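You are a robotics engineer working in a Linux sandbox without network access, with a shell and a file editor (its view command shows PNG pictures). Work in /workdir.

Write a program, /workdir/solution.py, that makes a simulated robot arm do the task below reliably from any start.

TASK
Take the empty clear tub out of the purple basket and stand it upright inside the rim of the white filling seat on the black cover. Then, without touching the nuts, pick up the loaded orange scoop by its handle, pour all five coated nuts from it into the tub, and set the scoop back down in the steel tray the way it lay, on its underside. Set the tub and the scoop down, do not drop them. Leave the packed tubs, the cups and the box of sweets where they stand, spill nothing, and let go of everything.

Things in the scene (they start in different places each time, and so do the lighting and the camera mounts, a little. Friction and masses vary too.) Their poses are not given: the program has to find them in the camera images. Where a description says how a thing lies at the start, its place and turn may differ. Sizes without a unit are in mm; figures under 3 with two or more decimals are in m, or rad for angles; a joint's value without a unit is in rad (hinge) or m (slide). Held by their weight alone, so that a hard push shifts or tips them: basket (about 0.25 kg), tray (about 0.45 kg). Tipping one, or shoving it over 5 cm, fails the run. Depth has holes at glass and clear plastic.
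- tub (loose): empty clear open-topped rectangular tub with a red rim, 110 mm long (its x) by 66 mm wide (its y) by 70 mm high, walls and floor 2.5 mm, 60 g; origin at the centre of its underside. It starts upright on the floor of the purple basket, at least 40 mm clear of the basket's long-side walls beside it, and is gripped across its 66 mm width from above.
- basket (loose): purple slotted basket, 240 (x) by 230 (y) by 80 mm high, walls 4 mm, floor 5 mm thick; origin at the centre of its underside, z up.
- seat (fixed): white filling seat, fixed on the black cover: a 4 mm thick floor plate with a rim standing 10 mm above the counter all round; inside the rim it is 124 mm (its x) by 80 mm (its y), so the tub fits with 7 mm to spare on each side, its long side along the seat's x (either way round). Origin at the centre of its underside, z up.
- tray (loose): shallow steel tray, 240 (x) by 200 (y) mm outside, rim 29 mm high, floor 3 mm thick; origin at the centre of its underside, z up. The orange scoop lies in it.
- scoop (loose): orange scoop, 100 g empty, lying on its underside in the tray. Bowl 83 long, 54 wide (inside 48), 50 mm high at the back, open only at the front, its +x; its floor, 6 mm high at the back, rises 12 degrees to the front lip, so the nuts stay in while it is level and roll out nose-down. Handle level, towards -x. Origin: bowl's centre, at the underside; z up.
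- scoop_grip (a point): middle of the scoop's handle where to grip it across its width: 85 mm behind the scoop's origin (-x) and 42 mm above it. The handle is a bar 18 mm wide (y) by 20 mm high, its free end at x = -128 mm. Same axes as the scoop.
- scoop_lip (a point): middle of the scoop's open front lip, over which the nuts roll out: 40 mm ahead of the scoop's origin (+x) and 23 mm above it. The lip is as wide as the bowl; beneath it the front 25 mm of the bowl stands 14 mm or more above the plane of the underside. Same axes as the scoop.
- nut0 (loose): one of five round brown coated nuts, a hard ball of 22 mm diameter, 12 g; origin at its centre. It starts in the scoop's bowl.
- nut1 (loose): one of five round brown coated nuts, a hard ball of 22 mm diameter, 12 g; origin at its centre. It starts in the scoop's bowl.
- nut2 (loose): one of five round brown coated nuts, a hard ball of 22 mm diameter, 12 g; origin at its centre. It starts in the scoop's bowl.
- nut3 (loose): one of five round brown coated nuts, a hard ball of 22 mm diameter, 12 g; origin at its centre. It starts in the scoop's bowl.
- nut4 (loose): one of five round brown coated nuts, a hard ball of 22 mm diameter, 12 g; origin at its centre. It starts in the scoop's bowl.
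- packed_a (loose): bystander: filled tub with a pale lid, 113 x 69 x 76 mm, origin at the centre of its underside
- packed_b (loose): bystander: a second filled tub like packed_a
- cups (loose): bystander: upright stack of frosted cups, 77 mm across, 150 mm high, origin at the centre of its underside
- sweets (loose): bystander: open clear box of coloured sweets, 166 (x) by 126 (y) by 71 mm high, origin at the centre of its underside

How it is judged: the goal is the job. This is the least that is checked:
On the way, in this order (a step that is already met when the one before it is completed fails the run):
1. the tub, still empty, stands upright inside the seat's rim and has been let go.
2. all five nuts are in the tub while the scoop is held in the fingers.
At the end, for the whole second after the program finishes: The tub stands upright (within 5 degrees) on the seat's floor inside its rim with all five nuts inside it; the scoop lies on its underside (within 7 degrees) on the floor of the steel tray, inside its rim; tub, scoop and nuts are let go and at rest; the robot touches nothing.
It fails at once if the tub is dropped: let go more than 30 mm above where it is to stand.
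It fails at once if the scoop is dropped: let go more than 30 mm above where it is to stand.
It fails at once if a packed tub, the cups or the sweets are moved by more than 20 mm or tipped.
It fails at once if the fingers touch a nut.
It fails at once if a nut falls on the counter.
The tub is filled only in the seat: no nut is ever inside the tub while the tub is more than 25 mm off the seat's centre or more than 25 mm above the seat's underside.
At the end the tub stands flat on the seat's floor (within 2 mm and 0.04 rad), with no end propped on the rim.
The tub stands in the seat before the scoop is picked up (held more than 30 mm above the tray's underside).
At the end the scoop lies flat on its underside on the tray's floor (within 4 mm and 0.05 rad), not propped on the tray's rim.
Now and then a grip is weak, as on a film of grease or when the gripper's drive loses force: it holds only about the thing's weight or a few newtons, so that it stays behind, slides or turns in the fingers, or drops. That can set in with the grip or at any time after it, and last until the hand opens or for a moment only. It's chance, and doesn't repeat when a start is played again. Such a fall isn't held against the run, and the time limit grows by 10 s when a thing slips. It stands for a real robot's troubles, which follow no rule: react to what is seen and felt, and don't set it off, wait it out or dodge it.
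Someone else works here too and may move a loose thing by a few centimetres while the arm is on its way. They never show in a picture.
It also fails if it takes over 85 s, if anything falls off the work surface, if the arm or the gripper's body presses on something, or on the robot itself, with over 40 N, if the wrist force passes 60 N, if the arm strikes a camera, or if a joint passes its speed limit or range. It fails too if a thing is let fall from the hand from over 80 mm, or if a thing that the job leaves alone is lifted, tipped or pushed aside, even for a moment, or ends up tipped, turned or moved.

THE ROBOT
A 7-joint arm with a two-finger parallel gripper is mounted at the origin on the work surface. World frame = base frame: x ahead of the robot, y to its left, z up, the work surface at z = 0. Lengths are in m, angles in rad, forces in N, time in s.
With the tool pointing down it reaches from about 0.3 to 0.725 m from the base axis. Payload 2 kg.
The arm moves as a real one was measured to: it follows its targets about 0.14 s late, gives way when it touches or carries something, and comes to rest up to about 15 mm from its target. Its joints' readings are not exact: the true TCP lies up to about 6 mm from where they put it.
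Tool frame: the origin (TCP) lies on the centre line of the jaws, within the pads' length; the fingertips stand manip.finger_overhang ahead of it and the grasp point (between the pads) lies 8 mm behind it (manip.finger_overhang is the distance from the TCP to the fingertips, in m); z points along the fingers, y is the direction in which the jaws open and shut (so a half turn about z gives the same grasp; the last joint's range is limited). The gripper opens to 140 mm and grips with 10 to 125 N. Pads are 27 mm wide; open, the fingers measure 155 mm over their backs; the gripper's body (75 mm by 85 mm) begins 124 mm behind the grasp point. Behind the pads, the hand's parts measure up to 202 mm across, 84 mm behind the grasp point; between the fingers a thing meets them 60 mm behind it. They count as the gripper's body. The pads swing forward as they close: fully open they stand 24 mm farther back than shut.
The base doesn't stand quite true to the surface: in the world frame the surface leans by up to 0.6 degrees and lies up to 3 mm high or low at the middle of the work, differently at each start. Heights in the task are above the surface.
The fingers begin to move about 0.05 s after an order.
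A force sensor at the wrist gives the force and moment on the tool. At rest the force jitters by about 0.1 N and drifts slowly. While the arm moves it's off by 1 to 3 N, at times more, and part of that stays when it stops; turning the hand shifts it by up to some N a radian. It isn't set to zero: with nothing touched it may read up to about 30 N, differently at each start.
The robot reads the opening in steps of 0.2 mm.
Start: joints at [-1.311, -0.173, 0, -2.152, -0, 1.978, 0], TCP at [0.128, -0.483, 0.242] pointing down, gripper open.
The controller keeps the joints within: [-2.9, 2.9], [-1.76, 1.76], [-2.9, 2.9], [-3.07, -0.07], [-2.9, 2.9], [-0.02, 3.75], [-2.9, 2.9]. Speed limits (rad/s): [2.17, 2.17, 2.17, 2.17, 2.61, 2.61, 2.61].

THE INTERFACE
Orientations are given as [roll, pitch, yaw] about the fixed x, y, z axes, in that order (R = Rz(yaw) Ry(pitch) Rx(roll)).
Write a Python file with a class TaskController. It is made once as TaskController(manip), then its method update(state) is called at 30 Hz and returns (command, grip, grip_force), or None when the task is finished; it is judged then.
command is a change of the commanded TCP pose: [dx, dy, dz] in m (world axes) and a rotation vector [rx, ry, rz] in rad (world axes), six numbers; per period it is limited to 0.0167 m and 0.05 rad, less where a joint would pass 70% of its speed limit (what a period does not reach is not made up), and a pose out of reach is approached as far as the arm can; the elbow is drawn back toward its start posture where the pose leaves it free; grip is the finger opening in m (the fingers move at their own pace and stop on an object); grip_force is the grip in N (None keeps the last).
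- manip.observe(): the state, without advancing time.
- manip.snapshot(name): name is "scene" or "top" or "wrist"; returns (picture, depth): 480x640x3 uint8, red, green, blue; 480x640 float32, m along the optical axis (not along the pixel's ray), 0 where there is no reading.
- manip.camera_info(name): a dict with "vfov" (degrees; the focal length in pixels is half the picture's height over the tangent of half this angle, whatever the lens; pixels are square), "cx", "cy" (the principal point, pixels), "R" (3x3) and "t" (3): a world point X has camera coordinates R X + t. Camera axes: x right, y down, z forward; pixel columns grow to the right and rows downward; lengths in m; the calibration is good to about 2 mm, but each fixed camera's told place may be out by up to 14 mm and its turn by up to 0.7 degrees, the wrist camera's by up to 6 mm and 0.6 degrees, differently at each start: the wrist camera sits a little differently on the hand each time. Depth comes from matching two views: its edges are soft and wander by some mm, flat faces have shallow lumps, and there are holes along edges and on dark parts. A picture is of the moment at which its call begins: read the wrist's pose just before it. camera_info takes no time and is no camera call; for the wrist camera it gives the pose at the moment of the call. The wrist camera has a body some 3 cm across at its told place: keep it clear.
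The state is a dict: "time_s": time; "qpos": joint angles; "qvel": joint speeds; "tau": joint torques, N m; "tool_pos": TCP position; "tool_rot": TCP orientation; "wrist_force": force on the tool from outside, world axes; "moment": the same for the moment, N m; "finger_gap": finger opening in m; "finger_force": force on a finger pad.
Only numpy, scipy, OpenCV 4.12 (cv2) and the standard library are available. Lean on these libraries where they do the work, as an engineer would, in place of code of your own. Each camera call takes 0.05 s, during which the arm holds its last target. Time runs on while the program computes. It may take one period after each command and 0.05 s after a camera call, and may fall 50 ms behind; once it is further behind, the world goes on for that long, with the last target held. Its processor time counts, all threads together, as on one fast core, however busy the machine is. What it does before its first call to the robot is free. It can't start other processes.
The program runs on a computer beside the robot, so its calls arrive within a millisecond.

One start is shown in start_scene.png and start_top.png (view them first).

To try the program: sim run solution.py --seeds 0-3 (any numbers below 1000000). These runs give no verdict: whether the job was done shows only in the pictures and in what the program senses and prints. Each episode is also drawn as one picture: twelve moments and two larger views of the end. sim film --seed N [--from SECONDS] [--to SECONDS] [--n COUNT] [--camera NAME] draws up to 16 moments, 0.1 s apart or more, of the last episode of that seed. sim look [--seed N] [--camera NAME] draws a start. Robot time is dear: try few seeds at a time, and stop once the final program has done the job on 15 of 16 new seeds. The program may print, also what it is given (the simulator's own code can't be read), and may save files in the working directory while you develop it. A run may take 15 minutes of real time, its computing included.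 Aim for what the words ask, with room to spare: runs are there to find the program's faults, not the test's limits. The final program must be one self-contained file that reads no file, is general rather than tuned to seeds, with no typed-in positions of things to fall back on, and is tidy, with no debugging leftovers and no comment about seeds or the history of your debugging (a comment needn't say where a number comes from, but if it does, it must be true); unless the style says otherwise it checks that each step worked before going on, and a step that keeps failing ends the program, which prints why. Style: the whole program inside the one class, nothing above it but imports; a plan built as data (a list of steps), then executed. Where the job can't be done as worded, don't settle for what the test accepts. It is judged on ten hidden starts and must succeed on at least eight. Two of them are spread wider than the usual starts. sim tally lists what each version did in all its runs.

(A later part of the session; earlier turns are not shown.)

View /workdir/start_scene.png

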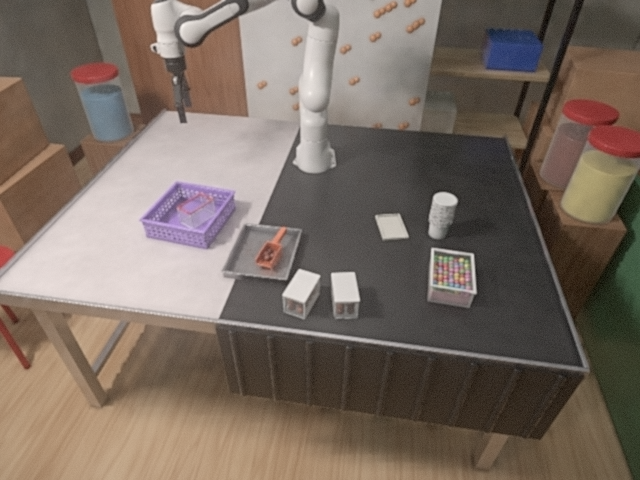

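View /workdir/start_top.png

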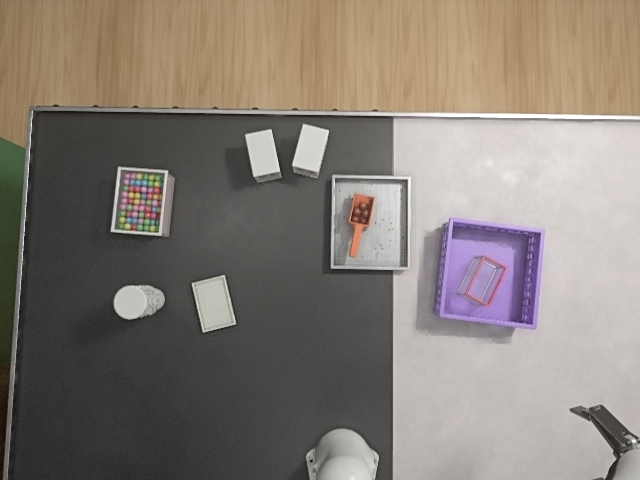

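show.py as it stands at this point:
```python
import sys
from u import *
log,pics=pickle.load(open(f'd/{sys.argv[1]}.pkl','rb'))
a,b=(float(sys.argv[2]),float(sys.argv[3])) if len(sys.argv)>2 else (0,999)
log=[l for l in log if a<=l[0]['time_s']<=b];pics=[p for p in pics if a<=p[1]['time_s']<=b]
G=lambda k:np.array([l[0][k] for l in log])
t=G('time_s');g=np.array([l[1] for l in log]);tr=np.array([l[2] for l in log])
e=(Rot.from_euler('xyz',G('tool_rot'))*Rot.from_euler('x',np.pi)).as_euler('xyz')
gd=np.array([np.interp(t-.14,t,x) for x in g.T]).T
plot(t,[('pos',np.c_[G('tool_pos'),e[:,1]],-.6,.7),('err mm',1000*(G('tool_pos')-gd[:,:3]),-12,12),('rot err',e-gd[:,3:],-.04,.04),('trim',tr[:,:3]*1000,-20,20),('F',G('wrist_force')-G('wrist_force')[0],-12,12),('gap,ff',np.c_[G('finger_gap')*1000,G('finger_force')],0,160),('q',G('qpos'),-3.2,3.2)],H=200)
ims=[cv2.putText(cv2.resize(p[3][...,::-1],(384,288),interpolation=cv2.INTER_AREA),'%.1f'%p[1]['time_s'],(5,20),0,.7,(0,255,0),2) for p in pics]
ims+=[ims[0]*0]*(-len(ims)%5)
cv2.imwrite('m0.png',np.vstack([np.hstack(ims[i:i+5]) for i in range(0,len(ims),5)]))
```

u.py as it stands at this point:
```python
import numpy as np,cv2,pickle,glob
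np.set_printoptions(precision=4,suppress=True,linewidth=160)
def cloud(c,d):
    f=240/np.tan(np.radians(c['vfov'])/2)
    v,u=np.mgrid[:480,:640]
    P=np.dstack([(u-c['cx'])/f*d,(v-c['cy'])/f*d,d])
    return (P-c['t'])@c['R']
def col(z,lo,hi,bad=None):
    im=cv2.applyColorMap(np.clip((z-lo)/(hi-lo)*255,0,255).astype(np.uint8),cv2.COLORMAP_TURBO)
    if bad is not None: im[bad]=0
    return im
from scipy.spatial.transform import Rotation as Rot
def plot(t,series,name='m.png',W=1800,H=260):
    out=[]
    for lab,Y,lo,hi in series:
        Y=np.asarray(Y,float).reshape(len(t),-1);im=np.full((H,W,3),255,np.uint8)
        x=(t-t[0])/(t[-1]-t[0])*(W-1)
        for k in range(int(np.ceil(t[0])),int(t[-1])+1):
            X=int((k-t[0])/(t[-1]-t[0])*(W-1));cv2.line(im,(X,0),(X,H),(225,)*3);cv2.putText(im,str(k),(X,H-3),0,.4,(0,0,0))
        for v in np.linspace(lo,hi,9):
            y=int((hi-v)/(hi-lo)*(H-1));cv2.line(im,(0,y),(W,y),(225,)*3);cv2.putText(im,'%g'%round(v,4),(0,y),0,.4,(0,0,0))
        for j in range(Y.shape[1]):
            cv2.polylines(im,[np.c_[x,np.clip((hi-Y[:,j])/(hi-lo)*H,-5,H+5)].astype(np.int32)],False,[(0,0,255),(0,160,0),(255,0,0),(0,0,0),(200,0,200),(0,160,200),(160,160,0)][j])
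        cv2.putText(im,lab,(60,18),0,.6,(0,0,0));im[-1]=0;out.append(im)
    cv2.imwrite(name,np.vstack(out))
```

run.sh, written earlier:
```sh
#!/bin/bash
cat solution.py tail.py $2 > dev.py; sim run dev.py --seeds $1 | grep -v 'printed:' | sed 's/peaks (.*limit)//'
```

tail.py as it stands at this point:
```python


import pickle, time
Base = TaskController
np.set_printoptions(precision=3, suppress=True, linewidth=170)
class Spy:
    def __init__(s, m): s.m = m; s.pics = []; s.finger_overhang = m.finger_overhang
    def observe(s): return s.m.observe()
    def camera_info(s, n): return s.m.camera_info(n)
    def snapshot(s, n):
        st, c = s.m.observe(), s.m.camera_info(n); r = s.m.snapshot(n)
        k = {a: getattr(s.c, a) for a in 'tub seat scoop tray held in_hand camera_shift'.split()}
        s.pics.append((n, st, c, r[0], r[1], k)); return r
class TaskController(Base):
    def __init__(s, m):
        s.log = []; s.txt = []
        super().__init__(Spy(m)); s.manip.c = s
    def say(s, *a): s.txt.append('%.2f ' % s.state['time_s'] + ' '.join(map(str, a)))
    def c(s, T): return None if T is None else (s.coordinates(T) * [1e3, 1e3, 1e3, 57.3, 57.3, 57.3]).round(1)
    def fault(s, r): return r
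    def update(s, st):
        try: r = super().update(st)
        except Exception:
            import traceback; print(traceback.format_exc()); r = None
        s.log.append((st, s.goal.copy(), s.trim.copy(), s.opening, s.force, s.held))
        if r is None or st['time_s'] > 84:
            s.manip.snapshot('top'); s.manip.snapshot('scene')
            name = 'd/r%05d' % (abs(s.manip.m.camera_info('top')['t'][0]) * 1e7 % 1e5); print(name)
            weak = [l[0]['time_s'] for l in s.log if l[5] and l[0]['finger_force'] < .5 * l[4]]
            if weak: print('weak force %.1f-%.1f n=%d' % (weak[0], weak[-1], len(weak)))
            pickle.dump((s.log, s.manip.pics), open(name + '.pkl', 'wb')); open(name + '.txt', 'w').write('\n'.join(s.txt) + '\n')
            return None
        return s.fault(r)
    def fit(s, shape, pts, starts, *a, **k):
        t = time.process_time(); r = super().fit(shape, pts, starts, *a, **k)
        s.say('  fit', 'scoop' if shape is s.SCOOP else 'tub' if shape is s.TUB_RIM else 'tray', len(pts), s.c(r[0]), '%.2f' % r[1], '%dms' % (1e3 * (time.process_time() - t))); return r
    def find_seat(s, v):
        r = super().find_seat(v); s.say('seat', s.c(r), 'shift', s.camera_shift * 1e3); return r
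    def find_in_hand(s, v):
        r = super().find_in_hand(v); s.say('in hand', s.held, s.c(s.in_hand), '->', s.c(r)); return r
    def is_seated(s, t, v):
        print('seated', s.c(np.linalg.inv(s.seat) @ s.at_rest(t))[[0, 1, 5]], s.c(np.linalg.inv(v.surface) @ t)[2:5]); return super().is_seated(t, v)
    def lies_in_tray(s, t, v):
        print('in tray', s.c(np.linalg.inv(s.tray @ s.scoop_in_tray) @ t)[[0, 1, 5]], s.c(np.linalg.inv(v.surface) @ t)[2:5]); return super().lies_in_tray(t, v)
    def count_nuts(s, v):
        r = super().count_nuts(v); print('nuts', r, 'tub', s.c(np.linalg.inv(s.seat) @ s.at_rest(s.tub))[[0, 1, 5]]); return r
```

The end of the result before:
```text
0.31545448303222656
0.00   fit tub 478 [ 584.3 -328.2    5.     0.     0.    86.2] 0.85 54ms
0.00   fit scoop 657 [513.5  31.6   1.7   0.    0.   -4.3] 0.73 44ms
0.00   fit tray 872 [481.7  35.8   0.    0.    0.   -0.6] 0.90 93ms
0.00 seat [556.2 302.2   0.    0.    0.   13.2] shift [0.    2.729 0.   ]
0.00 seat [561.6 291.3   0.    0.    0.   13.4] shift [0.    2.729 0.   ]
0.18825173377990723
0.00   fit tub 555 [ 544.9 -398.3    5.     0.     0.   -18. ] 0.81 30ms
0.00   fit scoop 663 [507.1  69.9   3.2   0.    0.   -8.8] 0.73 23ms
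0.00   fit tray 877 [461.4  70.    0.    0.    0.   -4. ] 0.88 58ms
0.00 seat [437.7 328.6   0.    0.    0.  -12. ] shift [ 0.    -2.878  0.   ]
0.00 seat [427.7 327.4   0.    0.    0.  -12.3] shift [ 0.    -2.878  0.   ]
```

```bash
cd /workdir; time ./run.sh 0; cat d/r*.txt; python3 show.py $(basename d/r*.txt .txt); df -h . | tail -1
```

View /workdir/m0.png

View /workdir/m.png

```text
seed 0: stopped at 82.04 s: the program stopped with an error, or used up its computing time (82.04 s, 0.51 s of it while the program computed)
  : {'wrist_N': 9.86, 'joint_speed': 0.6}
    Traceback (most recent call last):
      File "/workdir/dev.py", line 857, in update
        pickle.dump((s.log, s.manip.pics), open(name + '.pkl', 'wb')); open(name + '.txt', 'w').write('\n'.join(s.txt) + '\n')
        ~~~~~~~~~~~^^^^^^^^^^^^^^^^^^^^^^^^^^^^^^^^^^^^^^^^^^^^^^^^^^
    OSError: [Errno 27] File too large
    seated [ 0.1 -1.2  0. ] [ 2.8 -1.   0.2]
    35.2 s: the scoop has moved in the fingers
    37.6 s: 'pick scoop' failed, retrying: the scoop slipped as it was lifted
    46.3 s: the scoop has moved in the fingers
    48.7 s: 'pick scoop' failed, retrying: the scoop slipped as it was lifted
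    59.5 s: 'pick scoop' failed, retrying: could not get the fingers around it
    68.3 s: the scoop has moved in the fingers
    70.8 s: 'pick scoop' failed, retrying: the scoop slipped as it was lifted
    79.5 s: the scoop has moved in the fingers
    Giving up: 'pick scoop' failed 5 times: the scoop slipped as it was lifted
    d/r03476
seed 0 drawn, picture: /workdir/pics/film_4_0.png
1 run
/dev/vda        252G  2.1G   80G   3% /

real	1m41.968s
user	0m0.037s
sys	0m0.015s
cat: 'd/r*.txt': No such file or directory
Traceback (most recent call last):
  File "/workdir/show.py", line 3, in <module>
    log,pics=pickle.load(open(f'd/{sys.argv[1]}.pkl','rb'))
                         ~~~~^^^^^^^^^^^^^^^^^^^^^^^^^^^^^
FileNotFoundError: [Errno 2] No such file or directory: 'd/run.sh.pkl'
```

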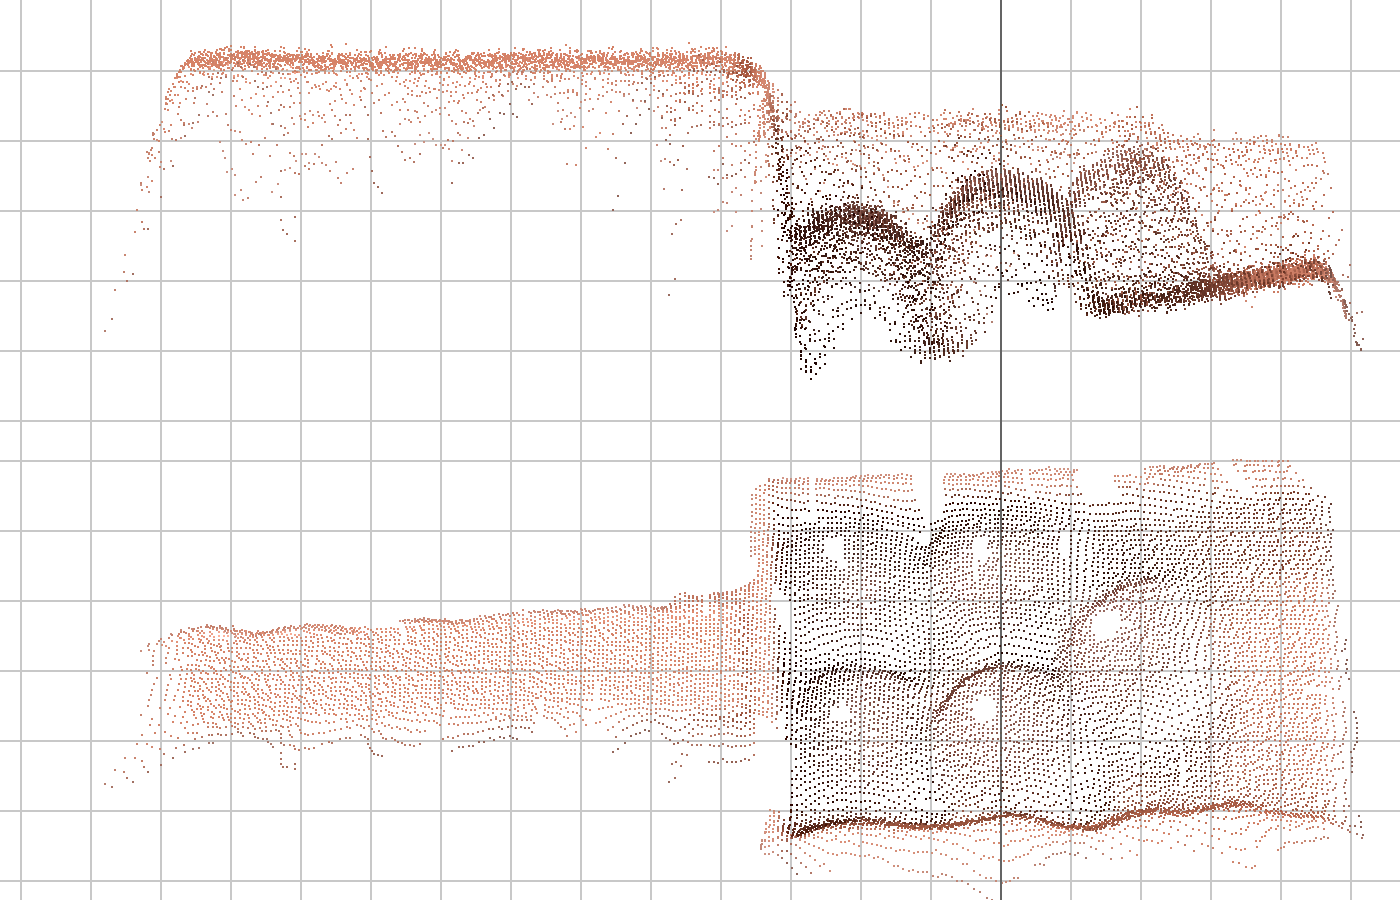

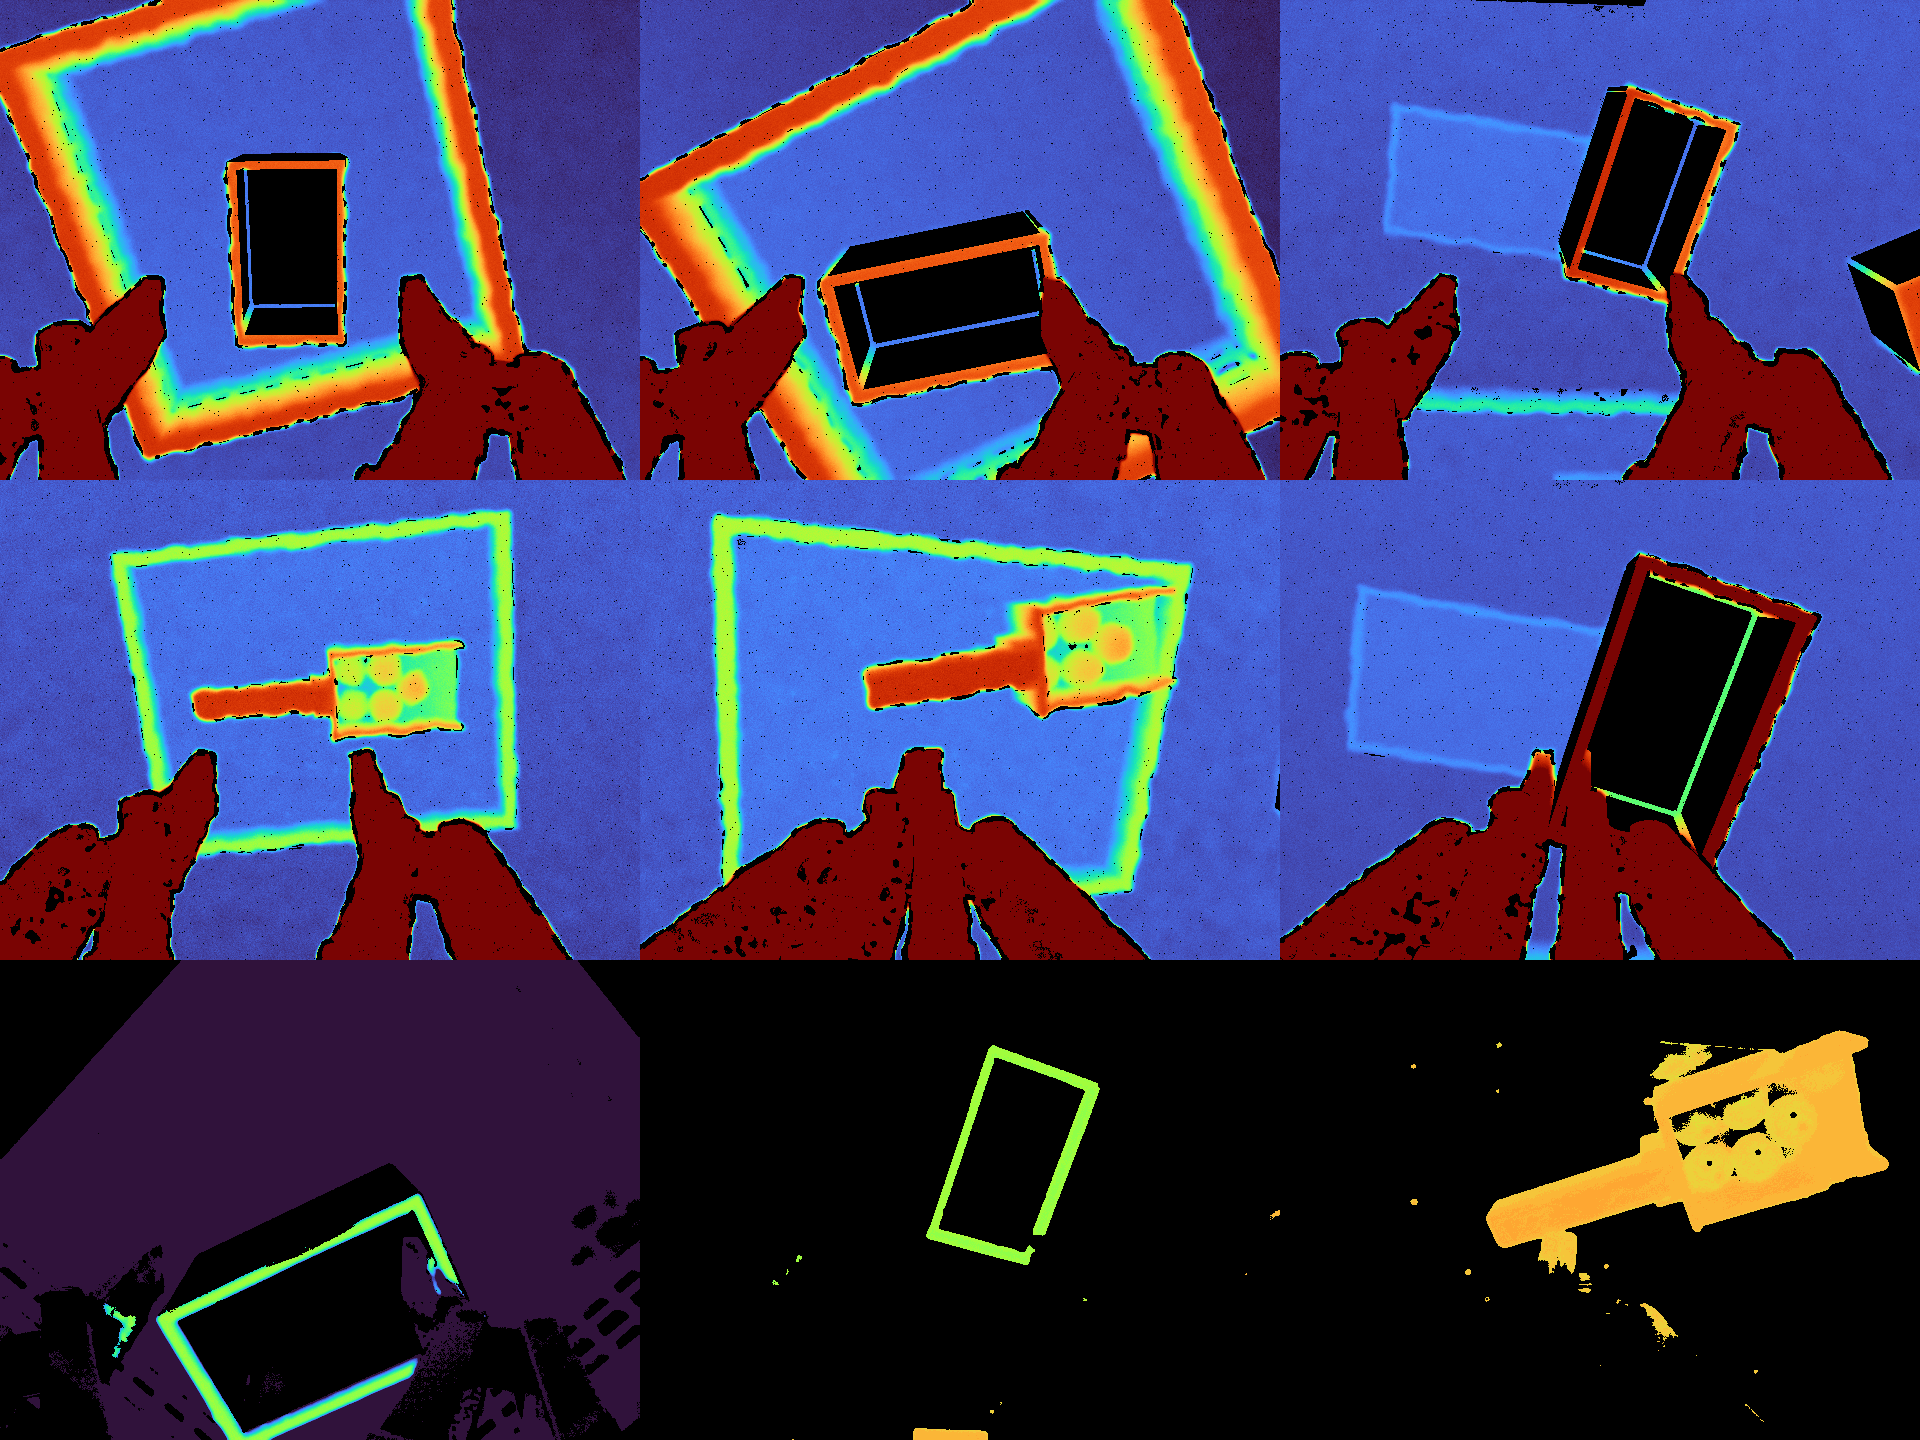

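```bash
cd /workdir; ls -la d; cat > a.py <<'E'
from u import *
U=pickle._Unpickler(open('d/r03476.pkl','rb'))
try:U.load()
except Exception as e:print(repr(e))
log=[v for v in U.memo.values() if isinstance(v,list) and len(v)>1000][0]
pics=[v for v in U.memo.values() if isinstance(v,tuple) and len(v)==6 and isinstance(v[0],str)]
pickle.dump(log,open('d/s0.pkl','wb'))
for i,p in enumerate(pics):pickle.dump(p,open('d/s0_%02d.pic'%i,'wb'));print(i,p[0],round(p[1]['time_s'],1),p[5]['held'],end='; ')
E
python3 a.py; rm d/r03476.pkl
cat >> u.py <<'E'
def load(n): return pickle.load(open(f'd/{n}.pkl','rb')),[pickle.load(open(f,'rb')) for f in sorted(glob.glob(f'd/{n}_*.pic'))]
E
sed -i "s/^log,pics=pickle.*/log,pics=load(sys.argv[1])/" show.py
python3 - <<'E'
t=open('tail.py').read()
t=t.replace("pickle.dump((s.log, s.manip.pics), open(name + '.pkl', 'wb'));","[pickle.dump(p, open(name + '_%02d.pic' % i, 'wb')) for i, p in enumerate(s.manip.pics)]; pickle.dump(s.log, open(name + '.pkl', 'wb'));")
t=t.replace("(abs(s.manip.m.camera_info('top')['t'][0]) * 1e7 % 1e5)","(time.time() * 1e3 % 1e5)")
open('tail.py','w').write(t)
E
python3 show.py s0 0 47
```

View /workdir/m0.png

View /workdir/m.png

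```text
total 129216
drwxr-xr-x 2 agent agent     4096 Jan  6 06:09 .
drwxr-xr-x 4 agent agent     4096 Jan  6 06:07 ..
-rw-r--r-- 1 agent agent  6452926 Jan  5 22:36 p0_1799188593063.pkl
-rw-r--r-- 1 agent agent  6452926 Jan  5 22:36 p0_1799188593354.pkl
-rw-r--r-- 1 agent agent 52285715 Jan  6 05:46 p1.pkl
-rw-r--r-- 1 agent agent 67108864 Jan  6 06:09 r03476.pkl
EOFError()
0 wrist 0.1 None; 1 top 0.1 None; 2 wrist 4.9 None; 3 wrist 8.9 None; 4 wrist 11.3 None; 5 wrist 13.6 None; 6 wrist 16.2 tub; 7 wrist 16.2 tub; 8 wrist 20.7 tub; 9 wrist 22.5 tub; 10 wrist 23.8 tub; 11 wrist 26.8 None; 12 wrist 29.6 None; 13 wrist 31.0 None; 14 wrist 33.5 None; 15 wrist 35.2 scoop; 16 wrist 39.9 None; 17 wrist 42.3 None; 18 wrist 44.6 None; 19 wrist 46.3 scoop; 20 wrist 49.9 None; 21 wrist 52.3 None; 22 wrist 53.6 None; 23 wrist 56.1 None; 24 wrist 58.3 None; 25 wrist 59.5 None; 26 wrist 61.9 None; 27 wrist 64.3 None; 28 wrist 66.6 None; 29 wrist 68.3 scoop;
```

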